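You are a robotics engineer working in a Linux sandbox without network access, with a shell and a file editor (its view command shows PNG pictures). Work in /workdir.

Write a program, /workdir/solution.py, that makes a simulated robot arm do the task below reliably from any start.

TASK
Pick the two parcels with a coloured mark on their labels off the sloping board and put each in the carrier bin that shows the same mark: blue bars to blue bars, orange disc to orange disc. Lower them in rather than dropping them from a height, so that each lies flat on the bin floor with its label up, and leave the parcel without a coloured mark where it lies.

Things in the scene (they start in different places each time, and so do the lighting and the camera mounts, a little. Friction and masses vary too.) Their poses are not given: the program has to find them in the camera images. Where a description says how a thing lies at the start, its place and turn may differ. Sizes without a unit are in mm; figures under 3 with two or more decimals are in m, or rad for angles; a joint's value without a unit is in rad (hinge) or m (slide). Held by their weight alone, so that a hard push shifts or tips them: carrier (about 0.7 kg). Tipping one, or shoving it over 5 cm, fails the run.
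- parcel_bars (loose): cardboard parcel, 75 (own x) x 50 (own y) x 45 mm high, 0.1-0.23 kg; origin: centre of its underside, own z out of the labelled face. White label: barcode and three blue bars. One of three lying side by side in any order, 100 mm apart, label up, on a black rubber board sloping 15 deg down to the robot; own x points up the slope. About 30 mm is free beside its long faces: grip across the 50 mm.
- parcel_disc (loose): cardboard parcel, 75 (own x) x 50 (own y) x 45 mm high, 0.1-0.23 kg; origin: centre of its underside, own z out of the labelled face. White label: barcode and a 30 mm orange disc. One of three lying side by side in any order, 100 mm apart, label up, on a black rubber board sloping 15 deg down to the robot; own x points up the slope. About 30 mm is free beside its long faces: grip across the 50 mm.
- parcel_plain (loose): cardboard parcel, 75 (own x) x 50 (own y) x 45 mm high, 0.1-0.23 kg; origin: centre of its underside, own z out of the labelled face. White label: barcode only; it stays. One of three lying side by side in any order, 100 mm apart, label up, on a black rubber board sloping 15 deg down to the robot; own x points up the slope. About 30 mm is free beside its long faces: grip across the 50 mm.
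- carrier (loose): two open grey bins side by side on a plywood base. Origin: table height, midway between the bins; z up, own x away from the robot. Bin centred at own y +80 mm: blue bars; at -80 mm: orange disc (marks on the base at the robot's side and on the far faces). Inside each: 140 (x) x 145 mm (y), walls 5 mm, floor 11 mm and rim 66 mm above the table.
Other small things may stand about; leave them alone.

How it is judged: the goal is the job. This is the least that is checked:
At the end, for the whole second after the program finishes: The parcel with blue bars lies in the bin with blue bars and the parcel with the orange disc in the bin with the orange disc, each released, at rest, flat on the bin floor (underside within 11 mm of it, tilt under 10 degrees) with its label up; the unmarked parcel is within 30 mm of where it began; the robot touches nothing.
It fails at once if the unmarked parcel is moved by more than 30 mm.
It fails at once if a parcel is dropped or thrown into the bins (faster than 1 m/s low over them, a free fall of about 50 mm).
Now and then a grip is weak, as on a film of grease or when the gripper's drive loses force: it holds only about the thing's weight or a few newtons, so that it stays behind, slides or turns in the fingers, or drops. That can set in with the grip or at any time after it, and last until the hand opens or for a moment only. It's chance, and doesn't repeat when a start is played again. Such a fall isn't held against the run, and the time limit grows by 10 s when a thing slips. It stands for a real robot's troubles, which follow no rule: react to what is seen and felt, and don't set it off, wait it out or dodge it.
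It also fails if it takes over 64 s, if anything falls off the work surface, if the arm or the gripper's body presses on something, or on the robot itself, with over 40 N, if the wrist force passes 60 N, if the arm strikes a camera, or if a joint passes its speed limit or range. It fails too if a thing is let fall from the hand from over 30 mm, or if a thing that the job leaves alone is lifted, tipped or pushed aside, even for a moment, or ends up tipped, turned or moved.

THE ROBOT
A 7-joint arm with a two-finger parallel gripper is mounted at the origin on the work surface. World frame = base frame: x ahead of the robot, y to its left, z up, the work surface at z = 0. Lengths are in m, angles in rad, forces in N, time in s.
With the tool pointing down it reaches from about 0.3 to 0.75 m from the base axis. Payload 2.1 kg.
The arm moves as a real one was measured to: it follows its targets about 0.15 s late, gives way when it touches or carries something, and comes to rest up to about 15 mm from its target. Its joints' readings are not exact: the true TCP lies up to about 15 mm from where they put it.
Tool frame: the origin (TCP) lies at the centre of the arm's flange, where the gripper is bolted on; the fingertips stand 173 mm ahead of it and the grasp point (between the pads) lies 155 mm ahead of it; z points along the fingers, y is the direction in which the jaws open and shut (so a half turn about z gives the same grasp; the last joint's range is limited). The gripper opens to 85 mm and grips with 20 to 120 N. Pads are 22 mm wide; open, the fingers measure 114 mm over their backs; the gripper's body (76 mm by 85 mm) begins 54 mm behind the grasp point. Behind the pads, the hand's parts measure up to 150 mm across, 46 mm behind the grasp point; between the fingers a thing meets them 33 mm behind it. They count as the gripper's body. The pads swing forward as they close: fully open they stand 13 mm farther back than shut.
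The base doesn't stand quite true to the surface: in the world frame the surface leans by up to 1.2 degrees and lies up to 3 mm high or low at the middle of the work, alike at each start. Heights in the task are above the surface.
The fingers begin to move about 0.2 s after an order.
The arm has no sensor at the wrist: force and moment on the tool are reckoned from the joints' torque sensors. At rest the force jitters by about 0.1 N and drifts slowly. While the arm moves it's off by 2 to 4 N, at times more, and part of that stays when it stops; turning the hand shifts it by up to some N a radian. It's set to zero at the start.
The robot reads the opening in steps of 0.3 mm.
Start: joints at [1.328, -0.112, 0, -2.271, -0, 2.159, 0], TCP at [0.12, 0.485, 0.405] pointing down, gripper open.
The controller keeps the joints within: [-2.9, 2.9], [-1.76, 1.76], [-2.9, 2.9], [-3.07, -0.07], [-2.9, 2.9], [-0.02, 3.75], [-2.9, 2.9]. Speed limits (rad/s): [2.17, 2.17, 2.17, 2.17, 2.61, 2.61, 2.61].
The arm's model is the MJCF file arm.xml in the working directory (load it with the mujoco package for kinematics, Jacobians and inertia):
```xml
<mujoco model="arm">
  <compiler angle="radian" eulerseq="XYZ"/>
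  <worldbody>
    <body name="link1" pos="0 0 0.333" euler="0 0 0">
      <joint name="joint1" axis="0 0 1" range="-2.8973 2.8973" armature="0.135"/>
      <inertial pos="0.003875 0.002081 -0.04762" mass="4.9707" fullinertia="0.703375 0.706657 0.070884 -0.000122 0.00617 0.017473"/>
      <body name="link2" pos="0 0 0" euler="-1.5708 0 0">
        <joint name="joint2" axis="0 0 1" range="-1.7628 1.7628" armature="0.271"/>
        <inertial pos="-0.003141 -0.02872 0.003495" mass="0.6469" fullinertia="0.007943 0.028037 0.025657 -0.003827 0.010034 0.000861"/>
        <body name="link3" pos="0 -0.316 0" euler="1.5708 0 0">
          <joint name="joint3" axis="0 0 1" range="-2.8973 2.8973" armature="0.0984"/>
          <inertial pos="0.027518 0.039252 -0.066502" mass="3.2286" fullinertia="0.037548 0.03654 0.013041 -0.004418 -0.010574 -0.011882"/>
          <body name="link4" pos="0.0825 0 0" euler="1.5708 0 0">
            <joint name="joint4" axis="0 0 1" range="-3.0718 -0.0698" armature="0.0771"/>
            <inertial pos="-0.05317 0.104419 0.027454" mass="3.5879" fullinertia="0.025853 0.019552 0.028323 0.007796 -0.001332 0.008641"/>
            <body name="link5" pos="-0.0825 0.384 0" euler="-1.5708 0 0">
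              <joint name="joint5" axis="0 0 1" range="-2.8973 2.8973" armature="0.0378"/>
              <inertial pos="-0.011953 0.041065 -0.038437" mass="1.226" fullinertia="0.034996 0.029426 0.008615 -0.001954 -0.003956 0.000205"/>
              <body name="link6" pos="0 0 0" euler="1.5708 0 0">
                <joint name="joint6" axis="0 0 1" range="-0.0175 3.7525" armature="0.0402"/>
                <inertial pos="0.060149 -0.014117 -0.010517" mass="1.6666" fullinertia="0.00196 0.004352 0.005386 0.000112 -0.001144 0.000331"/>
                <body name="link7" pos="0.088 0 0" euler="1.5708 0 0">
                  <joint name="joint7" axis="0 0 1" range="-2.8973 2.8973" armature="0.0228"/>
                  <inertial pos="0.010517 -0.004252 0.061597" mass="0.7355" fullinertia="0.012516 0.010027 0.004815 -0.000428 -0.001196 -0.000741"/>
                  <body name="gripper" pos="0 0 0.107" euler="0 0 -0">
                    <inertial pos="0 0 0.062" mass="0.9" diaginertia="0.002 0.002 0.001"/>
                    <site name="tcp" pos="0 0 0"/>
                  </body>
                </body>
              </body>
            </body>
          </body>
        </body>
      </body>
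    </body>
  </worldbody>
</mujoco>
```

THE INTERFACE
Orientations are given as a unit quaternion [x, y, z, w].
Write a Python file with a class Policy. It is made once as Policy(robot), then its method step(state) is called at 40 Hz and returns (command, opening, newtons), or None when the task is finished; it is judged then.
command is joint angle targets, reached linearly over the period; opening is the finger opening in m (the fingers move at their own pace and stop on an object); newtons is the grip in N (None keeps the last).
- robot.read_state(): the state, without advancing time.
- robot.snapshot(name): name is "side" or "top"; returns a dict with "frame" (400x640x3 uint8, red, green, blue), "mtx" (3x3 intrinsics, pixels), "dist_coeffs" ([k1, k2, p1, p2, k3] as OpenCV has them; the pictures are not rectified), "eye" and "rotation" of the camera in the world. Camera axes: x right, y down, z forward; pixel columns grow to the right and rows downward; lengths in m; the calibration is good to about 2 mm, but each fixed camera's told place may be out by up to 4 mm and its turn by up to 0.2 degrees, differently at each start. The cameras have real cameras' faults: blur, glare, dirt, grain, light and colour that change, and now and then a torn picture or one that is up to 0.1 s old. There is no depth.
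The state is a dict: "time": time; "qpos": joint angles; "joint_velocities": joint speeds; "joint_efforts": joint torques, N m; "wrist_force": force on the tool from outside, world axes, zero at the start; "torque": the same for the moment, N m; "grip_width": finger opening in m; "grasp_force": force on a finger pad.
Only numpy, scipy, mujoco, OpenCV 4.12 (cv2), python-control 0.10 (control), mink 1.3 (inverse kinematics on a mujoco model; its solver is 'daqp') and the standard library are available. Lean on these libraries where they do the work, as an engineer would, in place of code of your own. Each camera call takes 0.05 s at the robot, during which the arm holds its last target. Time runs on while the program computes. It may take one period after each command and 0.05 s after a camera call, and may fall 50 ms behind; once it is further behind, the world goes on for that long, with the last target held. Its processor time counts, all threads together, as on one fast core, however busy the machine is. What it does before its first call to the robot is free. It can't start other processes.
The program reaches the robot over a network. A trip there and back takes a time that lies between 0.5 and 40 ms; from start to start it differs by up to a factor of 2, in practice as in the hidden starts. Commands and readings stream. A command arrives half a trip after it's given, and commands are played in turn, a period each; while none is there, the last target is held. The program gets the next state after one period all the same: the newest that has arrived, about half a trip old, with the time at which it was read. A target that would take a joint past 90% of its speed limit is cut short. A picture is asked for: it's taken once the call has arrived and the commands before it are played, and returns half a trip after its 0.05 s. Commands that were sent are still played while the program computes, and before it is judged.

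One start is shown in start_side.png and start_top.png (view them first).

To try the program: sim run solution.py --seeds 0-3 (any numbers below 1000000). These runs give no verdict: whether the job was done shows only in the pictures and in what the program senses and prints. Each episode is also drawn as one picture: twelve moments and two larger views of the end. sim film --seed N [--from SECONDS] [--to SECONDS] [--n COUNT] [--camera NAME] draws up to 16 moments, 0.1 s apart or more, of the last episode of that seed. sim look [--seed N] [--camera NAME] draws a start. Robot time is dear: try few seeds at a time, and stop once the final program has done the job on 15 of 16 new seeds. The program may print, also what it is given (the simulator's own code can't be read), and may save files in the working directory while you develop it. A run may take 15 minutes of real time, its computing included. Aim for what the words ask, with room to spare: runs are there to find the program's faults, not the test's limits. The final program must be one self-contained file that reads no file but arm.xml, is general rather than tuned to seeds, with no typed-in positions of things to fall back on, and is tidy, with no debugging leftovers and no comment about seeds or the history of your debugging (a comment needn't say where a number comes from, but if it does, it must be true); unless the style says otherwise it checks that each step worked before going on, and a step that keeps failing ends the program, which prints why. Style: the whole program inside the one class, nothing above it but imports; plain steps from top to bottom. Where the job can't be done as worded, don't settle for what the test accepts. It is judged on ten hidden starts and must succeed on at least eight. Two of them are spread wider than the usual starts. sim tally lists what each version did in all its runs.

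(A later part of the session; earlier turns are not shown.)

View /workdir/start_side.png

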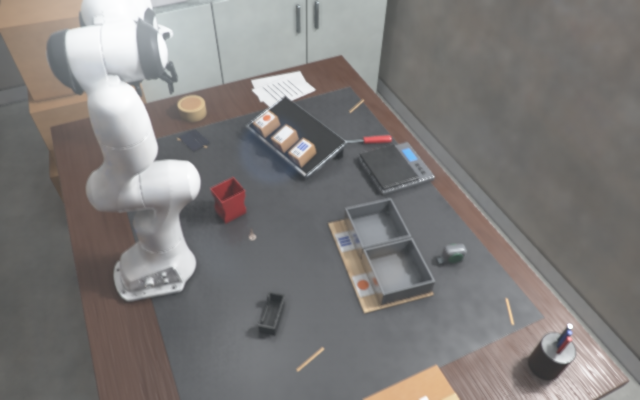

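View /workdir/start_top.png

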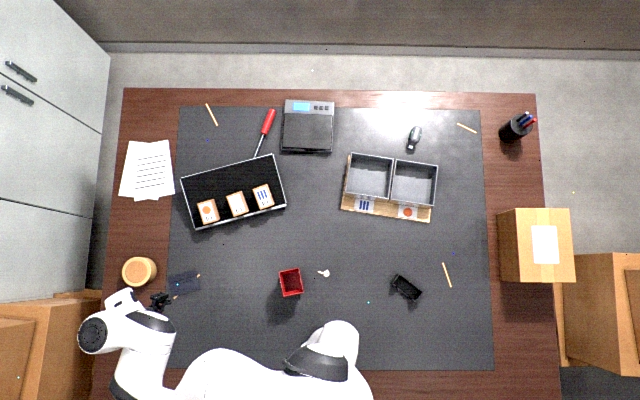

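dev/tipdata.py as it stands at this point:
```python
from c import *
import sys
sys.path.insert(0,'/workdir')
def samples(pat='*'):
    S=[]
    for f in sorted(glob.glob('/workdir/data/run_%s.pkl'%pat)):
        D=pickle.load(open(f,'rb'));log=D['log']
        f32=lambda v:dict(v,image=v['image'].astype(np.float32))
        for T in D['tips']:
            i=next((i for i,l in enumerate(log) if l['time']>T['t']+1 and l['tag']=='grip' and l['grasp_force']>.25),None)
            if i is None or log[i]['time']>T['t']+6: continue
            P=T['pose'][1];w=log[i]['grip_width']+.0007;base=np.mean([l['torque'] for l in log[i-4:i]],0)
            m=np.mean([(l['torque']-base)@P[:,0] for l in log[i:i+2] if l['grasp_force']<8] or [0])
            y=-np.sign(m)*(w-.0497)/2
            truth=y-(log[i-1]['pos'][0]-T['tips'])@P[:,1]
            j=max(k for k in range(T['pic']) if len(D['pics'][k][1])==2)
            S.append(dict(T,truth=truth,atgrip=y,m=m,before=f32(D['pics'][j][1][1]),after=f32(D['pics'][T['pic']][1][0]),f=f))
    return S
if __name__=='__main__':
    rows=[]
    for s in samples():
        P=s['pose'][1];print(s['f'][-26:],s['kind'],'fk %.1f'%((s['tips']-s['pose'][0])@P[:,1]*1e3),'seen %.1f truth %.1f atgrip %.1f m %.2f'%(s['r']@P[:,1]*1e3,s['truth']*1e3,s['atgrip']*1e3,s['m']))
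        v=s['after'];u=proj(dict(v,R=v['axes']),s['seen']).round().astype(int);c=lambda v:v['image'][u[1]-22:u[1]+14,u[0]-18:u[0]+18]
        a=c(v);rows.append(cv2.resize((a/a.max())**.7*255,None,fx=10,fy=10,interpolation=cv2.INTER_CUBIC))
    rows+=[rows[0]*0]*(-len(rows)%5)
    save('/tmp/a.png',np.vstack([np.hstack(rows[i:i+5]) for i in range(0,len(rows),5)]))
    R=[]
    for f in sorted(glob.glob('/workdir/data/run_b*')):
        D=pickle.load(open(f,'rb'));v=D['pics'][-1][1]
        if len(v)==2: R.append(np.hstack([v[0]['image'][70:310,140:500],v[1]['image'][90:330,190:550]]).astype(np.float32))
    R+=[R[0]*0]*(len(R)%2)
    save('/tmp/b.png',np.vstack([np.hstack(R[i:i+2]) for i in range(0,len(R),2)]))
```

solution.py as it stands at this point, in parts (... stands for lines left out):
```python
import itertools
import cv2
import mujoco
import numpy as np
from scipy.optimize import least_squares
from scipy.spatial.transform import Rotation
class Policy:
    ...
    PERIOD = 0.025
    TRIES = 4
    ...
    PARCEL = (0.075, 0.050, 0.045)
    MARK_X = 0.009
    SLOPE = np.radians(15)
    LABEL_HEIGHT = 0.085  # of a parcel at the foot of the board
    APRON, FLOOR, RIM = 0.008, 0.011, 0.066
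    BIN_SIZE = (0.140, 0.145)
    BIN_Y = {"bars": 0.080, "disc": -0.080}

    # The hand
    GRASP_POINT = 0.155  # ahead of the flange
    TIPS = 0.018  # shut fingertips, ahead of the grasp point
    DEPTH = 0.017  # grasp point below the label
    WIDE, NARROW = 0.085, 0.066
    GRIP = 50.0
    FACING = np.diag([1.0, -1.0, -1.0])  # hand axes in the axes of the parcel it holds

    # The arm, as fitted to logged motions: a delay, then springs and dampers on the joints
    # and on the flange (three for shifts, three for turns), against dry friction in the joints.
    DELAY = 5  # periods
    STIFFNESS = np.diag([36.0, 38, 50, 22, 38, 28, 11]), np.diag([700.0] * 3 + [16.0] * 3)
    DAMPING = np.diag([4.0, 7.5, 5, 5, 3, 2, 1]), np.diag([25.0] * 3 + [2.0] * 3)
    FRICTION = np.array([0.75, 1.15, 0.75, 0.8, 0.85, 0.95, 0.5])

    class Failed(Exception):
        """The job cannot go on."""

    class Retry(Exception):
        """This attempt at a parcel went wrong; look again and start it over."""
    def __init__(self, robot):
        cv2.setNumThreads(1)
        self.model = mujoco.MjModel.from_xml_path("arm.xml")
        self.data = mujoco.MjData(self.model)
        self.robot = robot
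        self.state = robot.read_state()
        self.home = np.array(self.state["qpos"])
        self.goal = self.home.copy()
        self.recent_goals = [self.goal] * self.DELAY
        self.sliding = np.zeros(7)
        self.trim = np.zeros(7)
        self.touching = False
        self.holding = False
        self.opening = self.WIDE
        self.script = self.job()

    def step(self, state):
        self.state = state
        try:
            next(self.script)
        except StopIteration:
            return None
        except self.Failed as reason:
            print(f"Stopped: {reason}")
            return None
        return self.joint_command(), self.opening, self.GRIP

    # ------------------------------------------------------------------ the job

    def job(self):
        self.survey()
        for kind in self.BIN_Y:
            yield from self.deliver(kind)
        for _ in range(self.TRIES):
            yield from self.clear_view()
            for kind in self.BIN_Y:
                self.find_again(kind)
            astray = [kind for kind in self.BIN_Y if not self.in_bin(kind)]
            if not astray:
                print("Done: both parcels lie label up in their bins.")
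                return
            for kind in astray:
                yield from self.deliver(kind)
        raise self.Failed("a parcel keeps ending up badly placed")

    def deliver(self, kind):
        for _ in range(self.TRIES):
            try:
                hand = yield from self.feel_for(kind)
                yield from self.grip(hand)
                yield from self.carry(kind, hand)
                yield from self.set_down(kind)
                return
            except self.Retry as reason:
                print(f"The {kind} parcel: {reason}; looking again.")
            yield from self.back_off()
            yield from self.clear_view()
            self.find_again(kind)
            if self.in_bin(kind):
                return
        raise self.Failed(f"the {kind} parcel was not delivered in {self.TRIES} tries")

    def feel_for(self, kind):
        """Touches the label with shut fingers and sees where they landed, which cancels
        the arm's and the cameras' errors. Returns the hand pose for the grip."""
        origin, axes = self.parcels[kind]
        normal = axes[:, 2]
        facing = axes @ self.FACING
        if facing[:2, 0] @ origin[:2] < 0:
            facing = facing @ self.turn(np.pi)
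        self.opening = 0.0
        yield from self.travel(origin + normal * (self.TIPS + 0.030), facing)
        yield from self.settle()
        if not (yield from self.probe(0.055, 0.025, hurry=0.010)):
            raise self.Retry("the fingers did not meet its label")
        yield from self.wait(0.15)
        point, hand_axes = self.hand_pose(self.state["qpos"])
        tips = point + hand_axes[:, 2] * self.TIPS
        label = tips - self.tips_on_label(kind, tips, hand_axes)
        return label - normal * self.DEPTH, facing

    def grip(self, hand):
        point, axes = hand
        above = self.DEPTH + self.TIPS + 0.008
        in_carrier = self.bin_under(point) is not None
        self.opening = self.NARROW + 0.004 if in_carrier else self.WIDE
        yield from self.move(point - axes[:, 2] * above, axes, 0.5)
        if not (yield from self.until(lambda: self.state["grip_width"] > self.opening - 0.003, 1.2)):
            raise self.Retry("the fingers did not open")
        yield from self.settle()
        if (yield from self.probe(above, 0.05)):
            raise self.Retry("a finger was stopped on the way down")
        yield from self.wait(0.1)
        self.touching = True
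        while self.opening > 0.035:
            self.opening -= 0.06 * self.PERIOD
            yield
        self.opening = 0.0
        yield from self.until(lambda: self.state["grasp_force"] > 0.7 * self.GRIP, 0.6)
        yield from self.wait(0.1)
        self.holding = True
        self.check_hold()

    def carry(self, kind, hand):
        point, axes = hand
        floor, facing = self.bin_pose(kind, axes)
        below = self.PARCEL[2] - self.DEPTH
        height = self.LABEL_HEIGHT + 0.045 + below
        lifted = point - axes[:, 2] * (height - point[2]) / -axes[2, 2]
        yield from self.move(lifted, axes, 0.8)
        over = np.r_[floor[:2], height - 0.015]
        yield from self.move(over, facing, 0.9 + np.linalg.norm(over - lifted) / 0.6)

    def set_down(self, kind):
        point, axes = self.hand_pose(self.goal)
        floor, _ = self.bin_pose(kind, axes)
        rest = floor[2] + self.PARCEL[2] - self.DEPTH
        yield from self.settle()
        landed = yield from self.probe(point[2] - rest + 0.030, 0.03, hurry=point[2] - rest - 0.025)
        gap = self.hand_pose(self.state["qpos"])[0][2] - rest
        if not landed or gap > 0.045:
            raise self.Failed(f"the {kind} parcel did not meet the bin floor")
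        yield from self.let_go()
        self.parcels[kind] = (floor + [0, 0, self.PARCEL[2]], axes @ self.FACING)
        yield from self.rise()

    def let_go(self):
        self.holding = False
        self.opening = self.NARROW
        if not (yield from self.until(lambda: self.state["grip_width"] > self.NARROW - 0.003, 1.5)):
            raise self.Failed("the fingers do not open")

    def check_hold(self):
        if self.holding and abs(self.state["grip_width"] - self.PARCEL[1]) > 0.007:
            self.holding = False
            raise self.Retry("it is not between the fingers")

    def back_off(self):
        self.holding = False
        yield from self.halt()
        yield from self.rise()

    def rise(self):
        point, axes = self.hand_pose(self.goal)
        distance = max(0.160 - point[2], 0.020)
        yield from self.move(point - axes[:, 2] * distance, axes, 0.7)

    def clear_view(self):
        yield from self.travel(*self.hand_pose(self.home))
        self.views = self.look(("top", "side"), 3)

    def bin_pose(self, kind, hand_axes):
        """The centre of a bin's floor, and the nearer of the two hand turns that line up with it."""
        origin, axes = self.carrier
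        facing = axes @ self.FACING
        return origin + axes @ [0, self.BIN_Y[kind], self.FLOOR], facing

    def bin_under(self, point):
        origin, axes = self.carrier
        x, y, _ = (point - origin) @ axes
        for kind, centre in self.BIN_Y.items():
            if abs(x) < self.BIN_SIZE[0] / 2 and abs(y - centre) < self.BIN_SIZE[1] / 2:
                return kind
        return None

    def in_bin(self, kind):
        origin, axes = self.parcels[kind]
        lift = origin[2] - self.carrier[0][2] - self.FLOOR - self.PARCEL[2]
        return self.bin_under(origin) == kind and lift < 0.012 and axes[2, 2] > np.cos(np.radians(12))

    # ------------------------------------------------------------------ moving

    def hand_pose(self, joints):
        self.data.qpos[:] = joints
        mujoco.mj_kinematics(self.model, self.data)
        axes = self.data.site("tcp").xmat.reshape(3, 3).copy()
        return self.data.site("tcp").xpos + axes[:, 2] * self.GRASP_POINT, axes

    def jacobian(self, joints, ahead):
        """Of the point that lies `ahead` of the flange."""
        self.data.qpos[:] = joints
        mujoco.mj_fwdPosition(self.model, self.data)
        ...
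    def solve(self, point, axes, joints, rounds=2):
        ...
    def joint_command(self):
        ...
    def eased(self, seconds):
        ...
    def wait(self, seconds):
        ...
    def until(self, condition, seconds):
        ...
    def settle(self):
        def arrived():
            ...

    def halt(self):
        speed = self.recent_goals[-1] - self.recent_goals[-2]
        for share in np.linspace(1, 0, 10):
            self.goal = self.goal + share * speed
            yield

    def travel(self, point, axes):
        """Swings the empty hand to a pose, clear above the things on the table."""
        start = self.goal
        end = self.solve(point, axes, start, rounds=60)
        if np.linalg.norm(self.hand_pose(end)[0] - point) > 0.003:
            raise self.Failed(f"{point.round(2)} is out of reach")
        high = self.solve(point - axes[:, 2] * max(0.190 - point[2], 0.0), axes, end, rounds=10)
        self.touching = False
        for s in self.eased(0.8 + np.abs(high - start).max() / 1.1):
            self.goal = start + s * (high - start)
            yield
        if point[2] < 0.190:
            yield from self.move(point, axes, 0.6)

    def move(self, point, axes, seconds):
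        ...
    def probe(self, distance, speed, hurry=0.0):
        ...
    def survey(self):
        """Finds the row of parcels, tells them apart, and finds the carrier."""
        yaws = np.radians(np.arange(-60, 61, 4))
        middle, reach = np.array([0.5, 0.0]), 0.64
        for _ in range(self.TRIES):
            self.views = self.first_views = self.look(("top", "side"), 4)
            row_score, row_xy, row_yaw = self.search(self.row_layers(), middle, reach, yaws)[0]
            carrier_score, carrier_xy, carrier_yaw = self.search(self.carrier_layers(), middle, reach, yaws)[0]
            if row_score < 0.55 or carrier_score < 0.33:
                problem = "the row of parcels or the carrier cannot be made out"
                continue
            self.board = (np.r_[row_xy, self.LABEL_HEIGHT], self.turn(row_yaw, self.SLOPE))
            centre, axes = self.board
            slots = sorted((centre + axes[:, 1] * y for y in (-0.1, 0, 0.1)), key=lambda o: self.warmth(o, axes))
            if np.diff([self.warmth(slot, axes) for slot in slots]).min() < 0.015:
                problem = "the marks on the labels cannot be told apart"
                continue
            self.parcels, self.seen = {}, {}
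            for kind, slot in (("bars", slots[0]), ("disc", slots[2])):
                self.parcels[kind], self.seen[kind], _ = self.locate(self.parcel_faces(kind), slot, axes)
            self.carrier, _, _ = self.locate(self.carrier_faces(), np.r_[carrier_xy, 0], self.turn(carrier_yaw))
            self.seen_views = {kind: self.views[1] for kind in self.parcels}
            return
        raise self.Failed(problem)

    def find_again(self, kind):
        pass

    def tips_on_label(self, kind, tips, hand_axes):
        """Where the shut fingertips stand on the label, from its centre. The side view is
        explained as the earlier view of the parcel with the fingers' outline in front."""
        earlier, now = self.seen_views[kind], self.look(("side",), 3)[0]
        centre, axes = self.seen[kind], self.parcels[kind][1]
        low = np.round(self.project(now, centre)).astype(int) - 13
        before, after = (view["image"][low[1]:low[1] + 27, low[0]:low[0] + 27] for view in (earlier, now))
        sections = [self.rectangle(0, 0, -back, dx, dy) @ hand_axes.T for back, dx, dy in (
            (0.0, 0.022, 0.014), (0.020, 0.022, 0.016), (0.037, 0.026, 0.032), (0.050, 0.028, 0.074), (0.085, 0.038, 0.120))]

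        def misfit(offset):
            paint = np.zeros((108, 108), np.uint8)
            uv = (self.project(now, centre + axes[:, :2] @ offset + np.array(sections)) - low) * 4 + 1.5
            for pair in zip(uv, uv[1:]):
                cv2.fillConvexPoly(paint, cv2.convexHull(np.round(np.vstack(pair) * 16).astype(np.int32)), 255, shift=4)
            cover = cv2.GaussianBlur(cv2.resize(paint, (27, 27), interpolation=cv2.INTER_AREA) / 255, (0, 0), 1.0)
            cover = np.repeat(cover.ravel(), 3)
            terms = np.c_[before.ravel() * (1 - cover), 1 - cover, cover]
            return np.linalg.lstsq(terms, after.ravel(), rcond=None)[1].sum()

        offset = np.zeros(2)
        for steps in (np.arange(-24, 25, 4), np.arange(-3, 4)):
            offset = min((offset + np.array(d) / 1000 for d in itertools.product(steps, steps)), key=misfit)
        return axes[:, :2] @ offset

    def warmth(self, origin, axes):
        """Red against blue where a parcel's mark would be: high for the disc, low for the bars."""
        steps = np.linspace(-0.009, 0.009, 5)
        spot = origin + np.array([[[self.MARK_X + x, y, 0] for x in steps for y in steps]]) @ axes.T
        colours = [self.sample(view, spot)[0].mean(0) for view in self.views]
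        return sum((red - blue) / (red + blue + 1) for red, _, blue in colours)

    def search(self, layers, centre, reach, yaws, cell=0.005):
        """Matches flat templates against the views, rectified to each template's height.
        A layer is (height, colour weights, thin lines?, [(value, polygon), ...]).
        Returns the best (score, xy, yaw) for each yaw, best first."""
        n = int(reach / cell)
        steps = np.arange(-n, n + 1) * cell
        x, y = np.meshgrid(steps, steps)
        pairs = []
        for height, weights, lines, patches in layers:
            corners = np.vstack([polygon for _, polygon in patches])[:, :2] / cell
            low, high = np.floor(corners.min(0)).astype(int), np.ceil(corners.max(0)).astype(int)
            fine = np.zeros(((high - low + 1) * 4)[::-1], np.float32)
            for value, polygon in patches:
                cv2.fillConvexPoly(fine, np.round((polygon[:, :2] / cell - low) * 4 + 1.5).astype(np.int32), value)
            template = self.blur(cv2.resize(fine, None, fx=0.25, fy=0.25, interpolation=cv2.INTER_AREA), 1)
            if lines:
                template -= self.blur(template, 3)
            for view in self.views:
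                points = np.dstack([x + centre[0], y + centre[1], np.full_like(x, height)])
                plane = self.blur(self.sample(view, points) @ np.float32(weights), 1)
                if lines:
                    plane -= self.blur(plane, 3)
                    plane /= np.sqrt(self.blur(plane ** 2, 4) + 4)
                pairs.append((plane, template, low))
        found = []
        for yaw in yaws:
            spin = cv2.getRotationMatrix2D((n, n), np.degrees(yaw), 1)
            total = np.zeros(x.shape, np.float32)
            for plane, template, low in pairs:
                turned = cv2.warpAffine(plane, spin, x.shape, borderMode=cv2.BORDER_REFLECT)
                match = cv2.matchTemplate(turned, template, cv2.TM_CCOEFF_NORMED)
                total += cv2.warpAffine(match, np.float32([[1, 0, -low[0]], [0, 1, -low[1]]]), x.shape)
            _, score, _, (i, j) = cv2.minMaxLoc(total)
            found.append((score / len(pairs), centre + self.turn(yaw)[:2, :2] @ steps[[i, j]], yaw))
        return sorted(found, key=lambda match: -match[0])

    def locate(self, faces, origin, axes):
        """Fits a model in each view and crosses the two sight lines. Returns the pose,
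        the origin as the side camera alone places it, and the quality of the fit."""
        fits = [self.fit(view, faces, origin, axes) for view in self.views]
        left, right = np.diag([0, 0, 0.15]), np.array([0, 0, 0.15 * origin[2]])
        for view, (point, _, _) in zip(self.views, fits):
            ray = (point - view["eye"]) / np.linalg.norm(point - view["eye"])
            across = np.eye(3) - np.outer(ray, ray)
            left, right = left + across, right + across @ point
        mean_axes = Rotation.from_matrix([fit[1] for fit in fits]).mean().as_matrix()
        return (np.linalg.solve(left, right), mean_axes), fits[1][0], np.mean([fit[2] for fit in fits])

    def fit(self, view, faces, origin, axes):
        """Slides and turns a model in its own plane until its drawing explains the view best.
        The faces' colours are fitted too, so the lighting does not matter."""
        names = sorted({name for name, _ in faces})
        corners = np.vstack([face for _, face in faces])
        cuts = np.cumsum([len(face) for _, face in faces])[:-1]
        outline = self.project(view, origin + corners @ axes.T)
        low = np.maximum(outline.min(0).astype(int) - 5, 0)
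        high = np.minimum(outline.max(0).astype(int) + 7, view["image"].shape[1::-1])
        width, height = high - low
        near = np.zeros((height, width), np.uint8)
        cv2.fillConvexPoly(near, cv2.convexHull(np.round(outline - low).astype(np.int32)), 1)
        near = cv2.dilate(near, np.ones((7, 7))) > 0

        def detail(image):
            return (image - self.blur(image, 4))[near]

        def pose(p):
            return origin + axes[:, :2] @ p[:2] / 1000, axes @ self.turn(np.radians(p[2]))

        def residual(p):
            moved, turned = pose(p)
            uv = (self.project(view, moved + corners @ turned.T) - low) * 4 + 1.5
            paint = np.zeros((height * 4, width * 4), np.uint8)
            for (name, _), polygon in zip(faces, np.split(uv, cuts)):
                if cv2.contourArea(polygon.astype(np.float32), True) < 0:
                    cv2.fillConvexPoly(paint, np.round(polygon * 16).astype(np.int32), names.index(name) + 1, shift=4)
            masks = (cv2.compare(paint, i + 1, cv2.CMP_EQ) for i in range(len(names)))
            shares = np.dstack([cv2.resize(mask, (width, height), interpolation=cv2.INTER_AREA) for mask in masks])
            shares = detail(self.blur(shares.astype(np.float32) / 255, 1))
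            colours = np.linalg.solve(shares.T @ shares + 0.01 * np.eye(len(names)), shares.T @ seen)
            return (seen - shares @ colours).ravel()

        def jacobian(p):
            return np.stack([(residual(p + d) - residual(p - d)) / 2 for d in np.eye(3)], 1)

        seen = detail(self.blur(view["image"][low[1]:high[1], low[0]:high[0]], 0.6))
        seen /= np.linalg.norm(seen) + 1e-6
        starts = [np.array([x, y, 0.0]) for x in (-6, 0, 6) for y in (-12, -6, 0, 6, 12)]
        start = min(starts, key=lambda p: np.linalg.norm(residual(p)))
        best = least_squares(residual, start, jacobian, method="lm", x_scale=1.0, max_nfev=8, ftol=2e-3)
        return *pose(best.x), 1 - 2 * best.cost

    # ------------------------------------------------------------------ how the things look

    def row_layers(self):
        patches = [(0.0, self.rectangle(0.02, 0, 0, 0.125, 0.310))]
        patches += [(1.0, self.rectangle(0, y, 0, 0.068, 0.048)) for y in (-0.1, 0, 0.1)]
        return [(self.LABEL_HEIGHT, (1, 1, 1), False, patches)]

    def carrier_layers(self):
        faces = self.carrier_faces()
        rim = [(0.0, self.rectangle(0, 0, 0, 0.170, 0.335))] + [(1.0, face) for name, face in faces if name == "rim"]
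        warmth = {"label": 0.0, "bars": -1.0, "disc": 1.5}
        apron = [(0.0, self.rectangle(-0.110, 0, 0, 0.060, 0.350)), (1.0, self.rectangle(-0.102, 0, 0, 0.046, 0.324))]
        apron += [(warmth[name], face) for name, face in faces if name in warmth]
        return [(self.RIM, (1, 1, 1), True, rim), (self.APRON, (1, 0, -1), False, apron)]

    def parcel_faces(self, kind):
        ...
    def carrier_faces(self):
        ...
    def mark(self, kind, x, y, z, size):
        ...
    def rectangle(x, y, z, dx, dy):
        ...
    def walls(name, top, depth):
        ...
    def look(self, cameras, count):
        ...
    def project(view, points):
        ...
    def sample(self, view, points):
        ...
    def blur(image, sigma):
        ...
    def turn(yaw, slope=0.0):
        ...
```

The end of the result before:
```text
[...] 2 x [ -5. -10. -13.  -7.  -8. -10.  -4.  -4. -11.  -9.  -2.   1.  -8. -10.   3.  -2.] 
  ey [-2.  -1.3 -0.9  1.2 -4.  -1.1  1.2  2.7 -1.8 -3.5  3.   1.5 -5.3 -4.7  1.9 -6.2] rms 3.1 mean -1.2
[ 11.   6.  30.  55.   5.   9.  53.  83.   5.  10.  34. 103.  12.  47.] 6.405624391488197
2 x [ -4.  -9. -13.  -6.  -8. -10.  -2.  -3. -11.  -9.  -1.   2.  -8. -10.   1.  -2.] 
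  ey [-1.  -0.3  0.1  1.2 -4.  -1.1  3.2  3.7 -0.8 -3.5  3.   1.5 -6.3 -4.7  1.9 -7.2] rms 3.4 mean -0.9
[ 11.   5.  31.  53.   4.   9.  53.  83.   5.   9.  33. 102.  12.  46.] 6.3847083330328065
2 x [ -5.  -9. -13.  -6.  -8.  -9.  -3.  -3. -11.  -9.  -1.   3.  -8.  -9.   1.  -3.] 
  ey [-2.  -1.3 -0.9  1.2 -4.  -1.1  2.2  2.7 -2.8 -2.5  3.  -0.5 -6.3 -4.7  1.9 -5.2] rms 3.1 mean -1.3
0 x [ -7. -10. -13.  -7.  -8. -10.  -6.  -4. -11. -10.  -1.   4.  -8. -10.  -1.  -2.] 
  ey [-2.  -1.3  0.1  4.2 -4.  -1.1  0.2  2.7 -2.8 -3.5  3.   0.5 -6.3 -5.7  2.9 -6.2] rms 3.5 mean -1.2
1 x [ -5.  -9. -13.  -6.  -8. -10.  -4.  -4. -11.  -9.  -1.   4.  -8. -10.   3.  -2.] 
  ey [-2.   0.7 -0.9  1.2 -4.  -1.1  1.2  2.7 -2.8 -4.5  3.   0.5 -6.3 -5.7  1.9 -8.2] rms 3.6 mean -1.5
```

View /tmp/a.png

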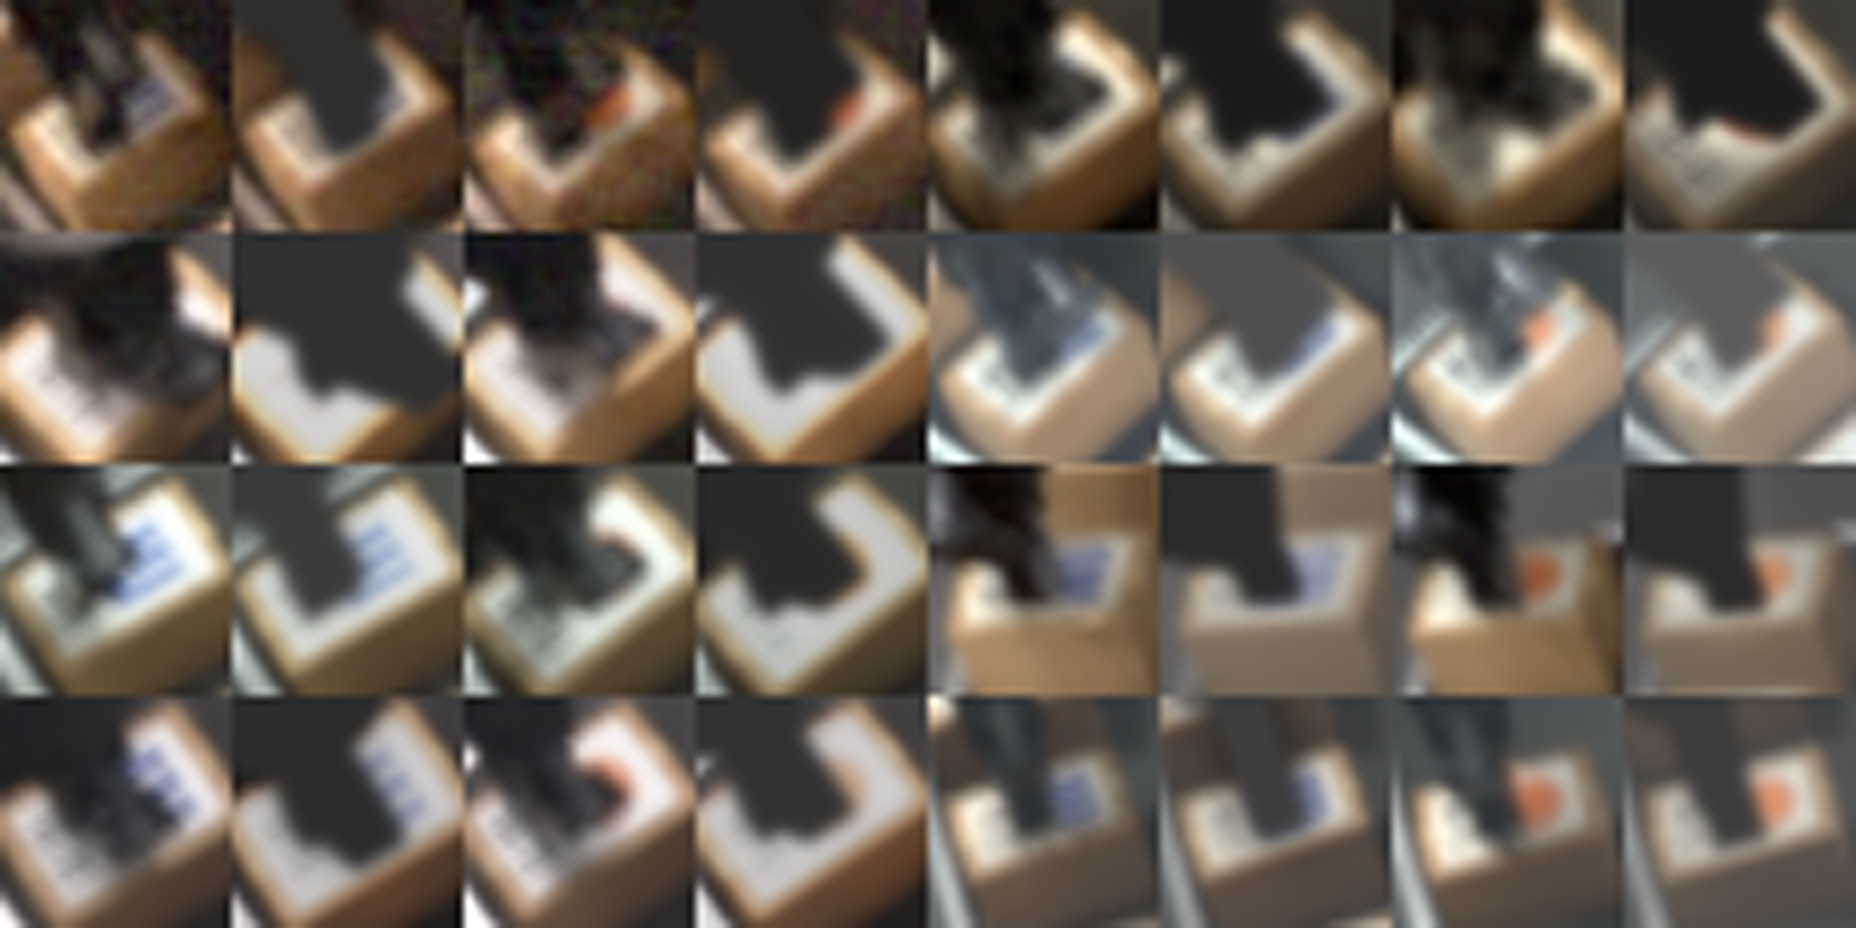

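```bash
cd /workdir; python - <<'E'
s=open('solution.py').read()
def between(a,b,new):
    global s
    i=s.index(a);j=s.index(b,i);s=s[:i]+new+s[j:]
s=s.replace('''    GRIP = 50.0
''','''    GRIP, HARD_GRIP = 50.0, 100.0
    CARRY_HEIGHT = 0.125  # of the parcel's underside
''')
s=s.replace('''parcel it holds
''','''parcel it holds
    # Convex pieces of one shut finger, in mm: half width, and corners as (sideways, behind the tip)
    FINGER = ((11, ((0, 0), (5, 0), (5, 38), (0, 38))),
              (9, ((5, 18), (0, 40), (0, 50), (35, 55), (33, 49))),
              (9, ((33, 49), (27, 57), (30, 98), (55, 88), (58, 80))),
              (12, ((0, 46), (14, 46), (20, 100), (0, 100))),
              (28, ((0, 102), (28, 102), (28, 170), (0, 170))))
''')
s=s.replace('''        self.opening = self.WIDE
        self.script''','''        self.opening, self.newtons = self.WIDE, self.GRIP
        self.script''').replace("self.opening, self.GRIP\n\n","self.opening, self.newtons\n\n")
between("    def job(self):","    def bin_under",'''    def job(self):
        self.survey()
        astray = list(self.BIN_Y)
        for _ in range(self.TRIES):
            for kind in astray:
                yield from self.deliver(kind)
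            yield from self.clear_view()
            for kind in self.BIN_Y:
                self.find_again(kind)
            astray = [kind for kind in self.BIN_Y if not self.in_bin(kind)]
            if not astray:
                print("Done: both parcels lie label up in their bins.")
                return
        raise self.Failed(f"the {astray[0]} parcel keeps ending up badly placed")

    def deliver(self, kind):
        for _ in range(self.TRIES):
            try:
                hand, error = yield from self.feel_for(kind)
                yield from self.pick_up(hand, error)
                rest = yield from self.carry(kind, error)
                yield from self.set_down(rest)
                return
            except self.Retry as reason:
                print(f"The {kind} parcel: {reason}; looking again.")
            finally:
                self.last_at[kind] = self.hand_pose(self.state["qpos"])[0]
            yield from self.back_off()
            yield from self.clear_view()
            self.find_again(kind)
            if self.in_bin(kind):
                return
        raise self.Failed(f"the {kind} parcel was not delivered in {self.TRIES} tries")

    def feel_for(self, kind):
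        """Touches the label with shut fingers and sees where they landed. Returns the hand pose
        for the grip, and how far the arm's reckoning of the label lies from the cameras'."""
        origin, axes = self.parcels[kind]
        normal = axes[:, 2]
        facing = axes @ self.FACING
        if facing[:2, 0] @ self.turn(0.5 * np.arctan2(origin[1], origin[0]))[:2, 0] < 0:
            facing = facing @ self.turn(np.pi)
        self.opening, self.newtons = 0.0, self.GRIP
        hover = origin + normal * (self.TIPS + 0.030)
        yield from self.swing(self.reach(origin + normal * (0.190 - origin[2]), facing))
        yield from self.move(hover, facing, 0.6)
        yield from self.settle()
        if not (yield from self.probe(0.055, 0.025, hurry=0.010)):
            raise self.Retry("the fingers did not meet its label")
        yield from self.wait(0.15)
        point, hand_axes = self.hand_pose(self.state["qpos"])
        tips = point + hand_axes[:, 2] * self.TIPS
        label = tips - self.tips_on_label(kind, hand_axes)
        return (label - normal * self.DEPTH, facing), label - origin

    def pick_up(self, hand, error):
        """Grips and lifts. If the grip goes weak on the way up, puts the parcel back and grips anew."""
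        point, axes = hand
        height = self.CARRY_HEIGHT + self.PARCEL[2] - self.DEPTH + error[2]
        lifted = point + axes[:, 2] * max(height - point[2], 0.030) / axes[2, 2]
        for _ in range(self.TRIES):
            yield from self.grip(hand)
            yield from self.move(lifted, axes, 1.0, unless=lambda: self.weak)
            if not self.weak:
                return
            print("The grip is weak; putting the parcel back to grip it anew.")
            yield from self.halt()
            distance = (point - self.hand_pose(self.goal)[0]) @ axes[:, 2]
            yield from self.probe(distance, 0.03, hurry=distance - 0.020)
            yield from self.let_go()
        raise self.Retry("the grip stays weak")

    def grip(self, hand):
        point, axes = hand
        above = self.DEPTH + self.TIPS + 0.008
        self.opening = self.NARROW + 0.004 if self.bin_under(point) else self.WIDE
        self.newtons = self.GRIP
        yield from self.move(point - axes[:, 2] * above, axes, 0.5)
        if not (yield from self.until(lambda: self.state["grip_width"] > self.opening - 0.003, 1.2)):
            raise self.Retry("the fingers did not open")
        yield from self.settle()
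        if (yield from self.probe(above, 0.05)):
            raise self.Retry("a finger was stopped on the way down")
        yield from self.wait(0.1)
        self.touching = True
        while self.opening > 0.035:
            self.opening -= 0.06 * self.PERIOD
            yield
        self.opening = 0.0
        yield from self.until(lambda: self.state["grasp_force"] > 0.9 * self.GRIP, 0.6)
        self.holding, self.weak = True, False
        yield from self.wait(0.1)

    def carry(self, kind, error):
        """Brings the parcel level over its bin. Returns the grasp point's height for it to rest there.
        The arm's error is mostly the same along the arm, so it is turned with the base joint."""
        point, _ = self.hand_pose(self.goal)
        origin, axes = self.carrier
        floor = origin + axes @ [0, self.BIN_Y[kind], self.FLOOR]
        floor = floor + self.turn(np.arctan2(floor[1], floor[0]) - np.arctan2(point[1], point[0])) @ error
        below = self.PARCEL[2] - self.DEPTH
        over = np.r_[floor[:2], floor[2] - self.FLOOR + self.CARRY_HEIGHT + below]
        yield from self.move(over, axes @ self.FACING, 1.0 + np.linalg.norm(over - point) / 0.45)
        yield from self.settle()
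        return floor[2] + below

    def set_down(self, rest):
        distance = self.hand_pose(self.goal)[0][2] - rest
        if not (yield from self.probe(distance + 0.030, 0.03, hurry=distance - 0.020)):
            raise self.Failed("the parcel did not meet the bin floor")
        if self.hand_pose(self.state["qpos"])[0][2] - rest > 0.045:
            raise self.Failed("the parcel was stopped high above the bin floor")
        yield from self.let_go()
        yield from self.rise()

    def let_go(self):
        self.holding = False
        self.opening = min(max(self.state["grip_width"] + 0.012, self.NARROW), self.WIDE)
        if not (yield from self.until(lambda: self.state["grip_width"] > self.opening - 0.003, 1.5)):
            raise self.Failed("the fingers do not open")

    def check_hold(self):
        """Runs in every period of a motion: squeezes harder if the grip weakens, notices a loss."""
        if not self.holding:
            return
        if abs(self.state["grip_width"] - self.PARCEL[1]) > 0.007:
            self.holding = False
            raise self.Retry("it is not squarely between the fingers")
        if self.state["grasp_force"] < 0.8 * self.GRIP:
            self.weak, self.newtons = True, self.HARD_GRIP

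    def back_off(self):
        """Stops, lowers anything still pinched until it rests, and rises."""
        yield from self.halt()
        if self.state["grip_width"] > 0.010 and self.state["grasp_force"] > 10 and self.opening == 0:
            yield from self.probe(self.hand_pose(self.goal)[0][2], 0.04)
            yield from self.let_go()
        yield from self.rise()

    def rise(self):
        point, axes = self.hand_pose(self.goal)
        yield from self.move(point - axes[:, 2] * max(0.170 - point[2], 0.020), axes, 0.8)

    def clear_view(self):
        yield from self.swing(self.home)
        self.views = self.look(("top", "side"), 4)

''')
between("    def travel(self","    def probe",'''    def reach(self, point, axes):
        """Joint angles for a pose, solved from the start posture swung round to face it."""
        joints = self.home.copy()
        joints[0] = np.arctan2(point[1], point[0])
        joints[6] = joints[0] - np.arctan2(axes[1, 0], axes[0, 0])
        joints = self.solve(point, axes, joints, rounds=60)
        if np.linalg.norm(self.hand_pose(joints)[0] - point) > 0.003:
            raise self.Failed(f"{point.round(2)} is out of reach")
        return joints

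    def swing(self, joints):
        start = self.goal
        self.touching = False
        for share in self.eased(0.8 + np.abs(joints - start).max() / 1.1):
            self.goal = start + share * (joints - start)
            yield

    def move(self, point, axes, seconds, unless=lambda: False):
        """In a straight line; takes longer than `seconds` if a joint has far to turn."""
        start, start_axes = self.hand_pose(self.goal)
        turn = Rotation.from_matrix(axes @ start_axes.T).as_rotvec()
        end = self.solve(point, axes, self.goal, rounds=20)
        for share in self.eased(max(seconds, np.abs(end - self.goal).max() / 0.8)):
            if unless():
                return
            turned = Rotation.from_rotvec(share * turn).as_matrix() @ start_axes
            self.goal = self.solve(start + share * (point - start), turned, self.goal)
            self.touching = self.touching and share < 0.3
            yield from self.wait(self.PERIOD)

''')
between("            self.parcels, self.seen = {}, {}","    def warmth",'''            for kind, slot in (("bars", slots[0]), ("disc", slots[2])):
                pose, side_origin = self.locate(self.parcel_faces(kind), slot, axes)
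                self.parcels[kind], self.side_sighting[kind] = pose, (self.views[1], side_origin)
                self.first_seen[kind] = pose[0], self.texture(self.views, *pose)
            self.carrier, _ = self.locate(self.carrier_faces(), np.r_[carrier_xy, 0], self.turn(carrier_yaw))
            return
        raise self.Failed(problem)

    def find_again(self, kind):
        """Looks for a parcel, label up, around where the hand last had it."""
        first_origin, first_texture = self.first_seen[kind]
        yaws = np.radians(np.arange(0, 360, 15))
        for attempt in range(2):
            if attempt:
                self.views = self.look(("top", "side"), 6)
            matches = [(score, np.r_[xy, height], yaw) for height in (0.045, 0.058, 0.085, 0.108) for score, xy, yaw
                       in self.search(self.parcel_layers(kind, height), self.last_at[kind][:2], 0.27, yaws, 0.004)]
            tried = []
            for _, origin, yaw in sorted(matches, key=lambda match: -match[0]):
                if len(tried) == 5 or any(np.linalg.norm(origin - other) < 0.030 for other in tried):
                    continue
                tried.append(origin)
                origin, axes = self.resting_pose(origin, yaw)
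                pose, side_origin = self.locate(self.parcel_faces(kind), origin, axes, tilt=True)
                texture = self.texture(self.views, *pose)
                scenery = (texture @ self.texture(self.first_views, *pose) > 0.9
                           and np.linalg.norm(pose[0] - first_origin) > 0.030)
                if texture @ first_texture > 0.55 and not scenery:
                    self.parcels[kind], self.side_sighting[kind] = pose, (self.views[1], side_origin)
                    return
        raise self.Failed(f"the {kind} parcel is nowhere to be seen with its label up")

    def resting_pose(self, origin, yaw):
        """The pose of a parcel at this place, lying flat on the board, in a bin or on the table."""
        centre, axes = self.board
        x, y, _ = (origin - centre) @ axes
        if -0.055 < x < 0.140 and abs(y) < 0.167 and origin[2] > 0.07:
            board_yaw = np.arctan2(axes[1, 0], axes[0, 0])
            return centre + axes @ [x, y, 0], axes @ self.turn(yaw - board_yaw)
        if self.bin_under(origin) and origin[2] < 0.07:
            return np.r_[origin[:2], self.carrier[0][2] + self.FLOOR + self.PARCEL[2]], self.turn(yaw)
        return origin, self.turn(yaw)

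    def tips_on_label(self, kind, hand_axes):
        """Where the shut fingertips stand on the label, from its centre. The side view is explained
        as the earlier view of the parcel with the hand's outline, and its soft shadow, in front."""
        earlier, centre = self.side_sighting[kind]
        now = self.look(("side",), 3)[0]
        plane = self.parcels[kind][1][:, :2]
        size = 29
        low = np.round(self.project(now, centre)).astype(int) - size // 2
        before, after = (view["image"][low[1]:low[1] + size, low[0]:low[0] + size].ravel() for view in (earlier, now))
        pieces = [np.array([[x, side * y, -back] for x in (-half, half) for y, back in corners]) @ hand_axes.T / 1000
                  for half, corners in self.FINGER for side in (-1, 1)]
        points, cuts = np.vstack(pieces), np.cumsum([len(piece) for piece in pieces])[:-1]

        def misfit(offset):
            paint = np.zeros((4 * size, 4 * size), np.uint8)
            pixels = (self.project(now, centre + plane @ offset + points) - low) * 4 + 1.5
            for piece in np.split(np.round(pixels * 16).astype(np.int32), cuts):
                cv2.fillConvexPoly(paint, cv2.convexHull(piece), 255, shift=4)
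            outline = cv2.resize(paint, (size, size), interpolation=cv2.INTER_AREA) / 255
            cover, shadow = (np.repeat(self.blur(outline, sigma).ravel(), 3) for sigma in (1, 3))
            terms = np.c_[before * (1 - cover), before * (1 - cover) * shadow, 1 - cover, cover]
            weights = np.linalg.solve(terms.T @ terms + 1e-6 * np.eye(4), terms.T @ after)
            return np.hypot(after - terms @ weights, 0.2 * after.std()).sum()

        offset = np.zeros(2)
        for steps in (np.arange(-20, 21, 4), np.arange(-3, 4)):
            offset = min((offset + np.array(step) / 1000 for step in itertools.product(steps, steps)), key=misfit)
        return plane @ offset

    def texture(self, views, origin, axes):
        """The colours over a parcel's top in both views, as a unit vector with the means taken out."""
        grid = np.array([[[x, y, 0] for x in np.linspace(-0.035, 0.035, 18) for y in np.linspace(-0.022, 0.022, 12)]])
        colours = [self.sample(dict(view, image=self.blur(view["image"], 1)), origin + grid @ axes.T)[0] for view in views]
        vector = np.concatenate([(patch - patch.mean(0)) / (patch.mean() + 20) for patch in colours]).ravel()
        return vector / (np.linalg.norm(vector) + 1e-9)

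''')
between("    def locate(self","        names = sorted",'''    def locate(self, faces, origin, axes, tilt=False):
        """Fits a model to both views, with one turn but a shift of its own in each, and crosses the
        two sight lines. Returns the pose, and the origin as the side camera alone places it."""
        misfits = [self.misfit(view, faces, origin, axes) for view in self.views]

        def poses(p):
            turned = axes @ Rotation.from_euler("ZYX", np.r_[p[4:], 0, 0][:3], degrees=True).as_matrix()
            return [(origin + axes[:, :2] @ shift / 1000, turned) for shift in (p[:2], p[2:4])]

        def residual(p):
            return np.concatenate([misfit(*pose) for misfit, pose in zip(misfits, poses(p))] + [0.006 * p[5:]])

        def jacobian(p):
            return np.stack([(residual(p + step) - residual(p - step)) / 2 for step in np.eye(len(p))], 1)

        shifts = list(itertools.product((-6.0, 0.0, 6.0), (-12.0, -6.0, 0.0, 6.0, 12.0)))
        start = [min(shifts, key=lambda shift: np.linalg.norm(misfit(origin + axes[:, :2] @ shift / 1000, axes)))
                 for misfit in misfits]
        start = np.r_[np.ravel(start), np.zeros(3 if tilt else 1)]
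        fitted = poses(least_squares(residual, start, jacobian, method="lm", x_scale=1.0, max_nfev=8, ftol=2e-3).x)
        left, right = np.diag([0, 0, 0.1]), np.array([0, 0, 0.1 * origin[2]])
        for view, (point, _) in zip(self.views, fitted):
            ray = (point - view["eye"]) / np.linalg.norm(point - view["eye"])
            across = np.eye(3) - np.outer(ray, ray)
            left, right = left + across, right + across @ point
        return (np.linalg.solve(left, right), fitted[1][1]), fitted[1][0]

    def misfit(self, view, faces, origin, axes):
        """Returns a function of a pose near the given one: what a drawing of the model leaves
        unexplained in the view. The faces' colours are fitted, so the lighting does not matter."""
''')
between("        def pose(p):\n            return origin + axes[:, :2] @ p[:2]","            uv = (self.project(view, moved","        def residual(moved, turned):\n")
between("        def jacobian(p):\n            return np.stack([(residual(p + d)","        seen = detail","")
between("        starts = [np.array([x, y, 0.0])","    # ----","        return residual\n\n")
s=s.replace('''    def carrier_layers(self):''','''    def parcel_layers(self, kind, height):
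        faces = [("ground", self.rectangle(0, 0, 0, 0.090, 0.065))] + self.parcel_faces(kind)
        light = {"ground": 0.2, "top": 0.5, "label": 1.0, "barcode": 0.8, "mark": 0.5}
        warmth = {"ground": 0.0, "top": 1.0, "label": 0.0, "mark": 1.5 if kind == "disc" else -1.2}
        return [(height, weights, False, [(values[name], face) for name, face in faces if name in values])
                for weights, values in (((1, 1, 1), light), ((1, 0, -1), warmth))]

    def carrier_layers(self):''')
s=s.replace("        self.holding = False\n        self.opening, self.newtons","        self.holding = self.weak = False\n        self.parcels, self.side_sighting, self.first_seen, self.last_at = {}, {}, {}, {}\n        self.opening, self.newtons")
open('solution.py','w').write(s)

w=open('dev/wrap.py').read()
i=w.index("    def tips_on_label")
w=w[:i]+'''    def tips_on_label(self,kind,ax):
        r=super().tips_on_label(kind,ax);tips=self.hand_pose(self.state['qpos'])[0]+ax[:,2]*self.TIPS
        self._tips.append(dict(kind=kind,tips=tips,ax=ax,r=r,pic=len(self._pics)-1,seen=self.side_sighting[kind][1],pose=self.parcels[kind],t=self.state['time']))
        print('t %.1f'%self.state['time'],kind,'fk',((tips-self.parcels[kind][0])@self.parcels[kind][1]*1000).round(1),'seen',(r@self.parcels[kind][1]*1000).round(1))
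        return r
    def find_again(self,kind):
        super().find_again(kind);o,A=self.parcels[kind];c,C=self.carrier
        print('t %.1f'%self.state['time'],'found',kind,'rel bin',(((o-c)@C-[0,self.BIN_Y[kind],.056])*1000).round(),'tilt %.0f'%np.degrees(np.arccos(A[2,2])),'match %.2f'%(self.texture(self.views,o,A)@self.first_seen[kind][1]))
'''
open('dev/wrap.py','w').write(w)
E
cat > dev/tf.py <<'E'
from tipdata import *
import os,time
os.chdir('/workdir')
from solution import Policy
np.set_printoptions(precision=1,suppress=True,linewidth=200)
f32=lambda V:[dict(v,image=v['image'].astype(np.float32)) for v in V]
class Rb:
    def read_state(s): return dict(qpos=np.zeros(7))
class P(Policy):
    def look(s,c,n): return s.nxt
    def locate(s,*a,**k):
        r=super().locate(*a,**k)
        if k:
            t=s.texture(s.views,*r[0]);print('      cand',a[1]*1000,r[0][0]*1000,'tilt %.0f'%np.degrees(np.arccos(r[0][1][2,2])),'match %.2f same %.2f'%(t@s.first_seen[s.k][1],t@s.texture(s.first_views,*r[0])))
        return r
E=[]
for s in samples(sys.argv[1]):
    p=P(Rb());p.nxt=[s['after']];p.parcels[s['kind']]=s['pose'];p.side_sighting[s['kind']]=(s['before'],s['seen']);E.append((p.tips_on_label(s['kind'],s['ax'])@s['pose'][1][:,1]-s['truth'])*1e3)
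print(np.array(E),np.std(E),np.mean(E))
for f in sorted(glob.glob('/workdir/data/run_%s.pkl'%sys.argv[1])):
    D=pickle.load(open(f,'rb'));p=P(Rb());p.nxt=f32(D['pics'][0][1]);t=time.process_time();p.survey();print(f,'%.2f'%(time.process_time()-t))
    if len(D['pics'][-1][1])<2: continue
    p.views=p.nxt=f32(D['pics'][-1][1])
    for k in p.BIN_Y:
        p.k=k;L=[l for l in D['log'] if l['tag'].startswith('back_off')]
        p.last_at[k]=L[0]['pos'][0] if k=='disc' and L else p.carrier[0]+p.carrier[1]@[0,p.BIN_Y[k],0]
        t=time.process_time()
        try: p.find_again(k);print('  ',k,p.in_bin(k),((p.parcels[k][0]-p.carrier[0])@p.carrier[1]-[0,p.BIN_Y[k],.056])*1000,'%.2f'%(time.process_time()-t))
        except p.Failed as e: print('  ',e)
E
cd dev; OMP_NUM_THREADS=1 python tf.py '*'
```

```text
[-3.  -1.3  0.1  2.2 -5.  -2.1  1.2  3.7 -1.8 -2.5  3.  -0.5 -5.3 -4.7  1.9 -6.2] 3.0041128570762763 -1.2747358124412322
/workdir/data/run_a_1799219809662436011.pkl 1.40
      cand [ 482.5 -185.5   57.4] [ 479.5 -185.8   57. ] tilt 3 match 0.55 same 0.37
   bars True [-10.9   0.2  -0.4] 0.28
      cand [ 459.7 -343.9   57.4] [ 456.2 -343.6   59. ] tilt 2 match 0.67 same 0.27
   disc True [-11.4   0.8   1.6] 0.26
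/workdir/data/run_a_1799219811633702983.pkl 1.04
      cand [579.8 398.4  50.3] [578.6 396.6  48.6] tilt 3 match 0.87 same 0.08
   bars True [-12.2  -7.7  -1.7] 0.29
      cand [559.5 242.3  50.3] [558.5 239.5  50.1] tilt 1 match 0.91 same 0.05
   disc True [-9.  -6.  -0.2] 0.28
/workdir/data/run_b_1799219967536922021.pkl 1.19
/workdir/data/run_b_1799219970889360771.pkl 1.65
      cand [ 533.8 -191.9   51.7] [ 532.5 -192.6   51.2] tilt 3 match 0.91 same 0.29
   bars True [-5.2 -1.  -0.5] 0.28
      cand [483.5 -69.4  45. ] [486.1 -66.5  39.3] tilt 2 match 0.95 same 0.10
   disc False [-58.5 282.4 -12.4] 0.28
/workdir/data/run_b_1799219971089356139.pkl 1.20
      cand [612.3 376.8  57.1] [613.6 377.2  57.5] tilt 3 match 0.90 same 0.37
   bars True [-14.2  -5.5   0.4] 0.29
      cand [508.    4.1 107.2] [505.6   1.5 109.6] tilt 18 match 0.95 same -0.11
   disc False [-177.6 -200.7   52.4] 0.29
/workdir/data/run_b_1799219971848582264.pkl 1.16
      cand [ 569.2 -179.4   61.5] [ 568.1 -182.5   63.3] tilt 2 match 0.83 same 0.18
   bars True [-13.1  -0.1   1.8] 0.28
      cand [494.4 -28.2  58. ] [493.8 -25.8  55.7] tilt 5 match 0.26 same 0.20
      cand [488.  -40.8  85. ] [497.5 -32.3  64.2] tilt 9 match 0.27 same -0.13
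      cand [338.5  70.7  84.8] [338.5  73.8  86. ] tilt 15 match 0.47 same 0.99
      cand [ 449.9 -315.2  108. ] [ 458.4 -319.1  104. ] tilt 7 match 0.09 same 0.99
      cand [363.3  50.9  93.1] [361.4  56.3  98.7] tilt 25 match 0.26 same 1.00
      cand [494.4 -28.2  58. ] [493.8 -25.8  55.7] tilt 5 match 0.26 same 0.20
      cand [488.  -40.8  85. ] [497.5 -32.3  64.2] tilt 9 match 0.27 same -0.13
      cand [338.5  70.7  84.8] [338.5  73.8  86. ] tilt 15 match 0.47 same 0.99
      cand [ 449.9 -315.2  108. ] [ 458.4 -319.1  104. ] tilt 7 match 0.09 same 0.99
      cand [363.3  50.9  93.1] [361.4  56.3  98.7] tilt 25 match 0.26 same 1.00
   the disc parcel is nowhere to be seen with its label up
/workdir/data/run_b_1799219987713284718.pkl 1.09
      cand [568.5 337.   55.9] [571.7 334.   59.5] tilt 3 match 0.85 same -0.02
   bars True [-13.4  -4.7   3.6] 0.26
      cand [584.9  10.8  45. ] [584.2   9.8  47.4] tilt 2 match 0.66 same -0.15
   disc False [ -63.8 -165.1   -8.6] 0.27
/workdir/data/run_b_1799219990880491539.pkl 1.25
      cand [ 445.6 -193.4   60.4] [ 444.7 -195.4   62.6] tilt 0 match 0.78 same 0.18
   bars True [-6.   5.7  2.2] 0.29
      cand [ 480.7 -381.3   60.4] [ 476.  -383.5   63.1] tilt 2 match 0.40 same 0.19
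      cand [ 339.6 -175.1   45. ] [ 347.3 -178.4   30.5] tilt 2 match 0.51 same 0.98
      cand [ 368.8 -365.7   45. ] [ 374.9 -366.6   25.7] tilt 10 match 0.26 same 0.99
      cand [ 375.6 -423.1   45. ] [ 386.6 -417.3   20.3] tilt 4 match 0.25 same 0.97
      cand [ 463.6 -379.1   85. ] [ 465.5 -376.8   89.2] tilt 10 match 0.19 same 0.53
      cand [ 480.7 -381.3   60.4] [ 476.  -383.5   63.1] tilt 2 match 0.40 same 0.19
      cand [ 339.6 -175.1   45. ] [ 347.3 -178.4   30.5] tilt 2 match 0.51 same 0.98
      cand [ 368.8 -365.7   45. ] [ 374.9 -366.6   25.7] tilt 10 match 0.26 same 0.99
      cand [ 375.6 -423.1   45. ] [ 386.6 -417.3   20.3] tilt 4 match 0.25 same 0.97
      cand [ 463.6 -379.1   85. ] [ 465.5 -376.8   89.2] tilt 10 match 0.19 same 0.53
   the disc parcel is nowhere to be seen with its label up
```

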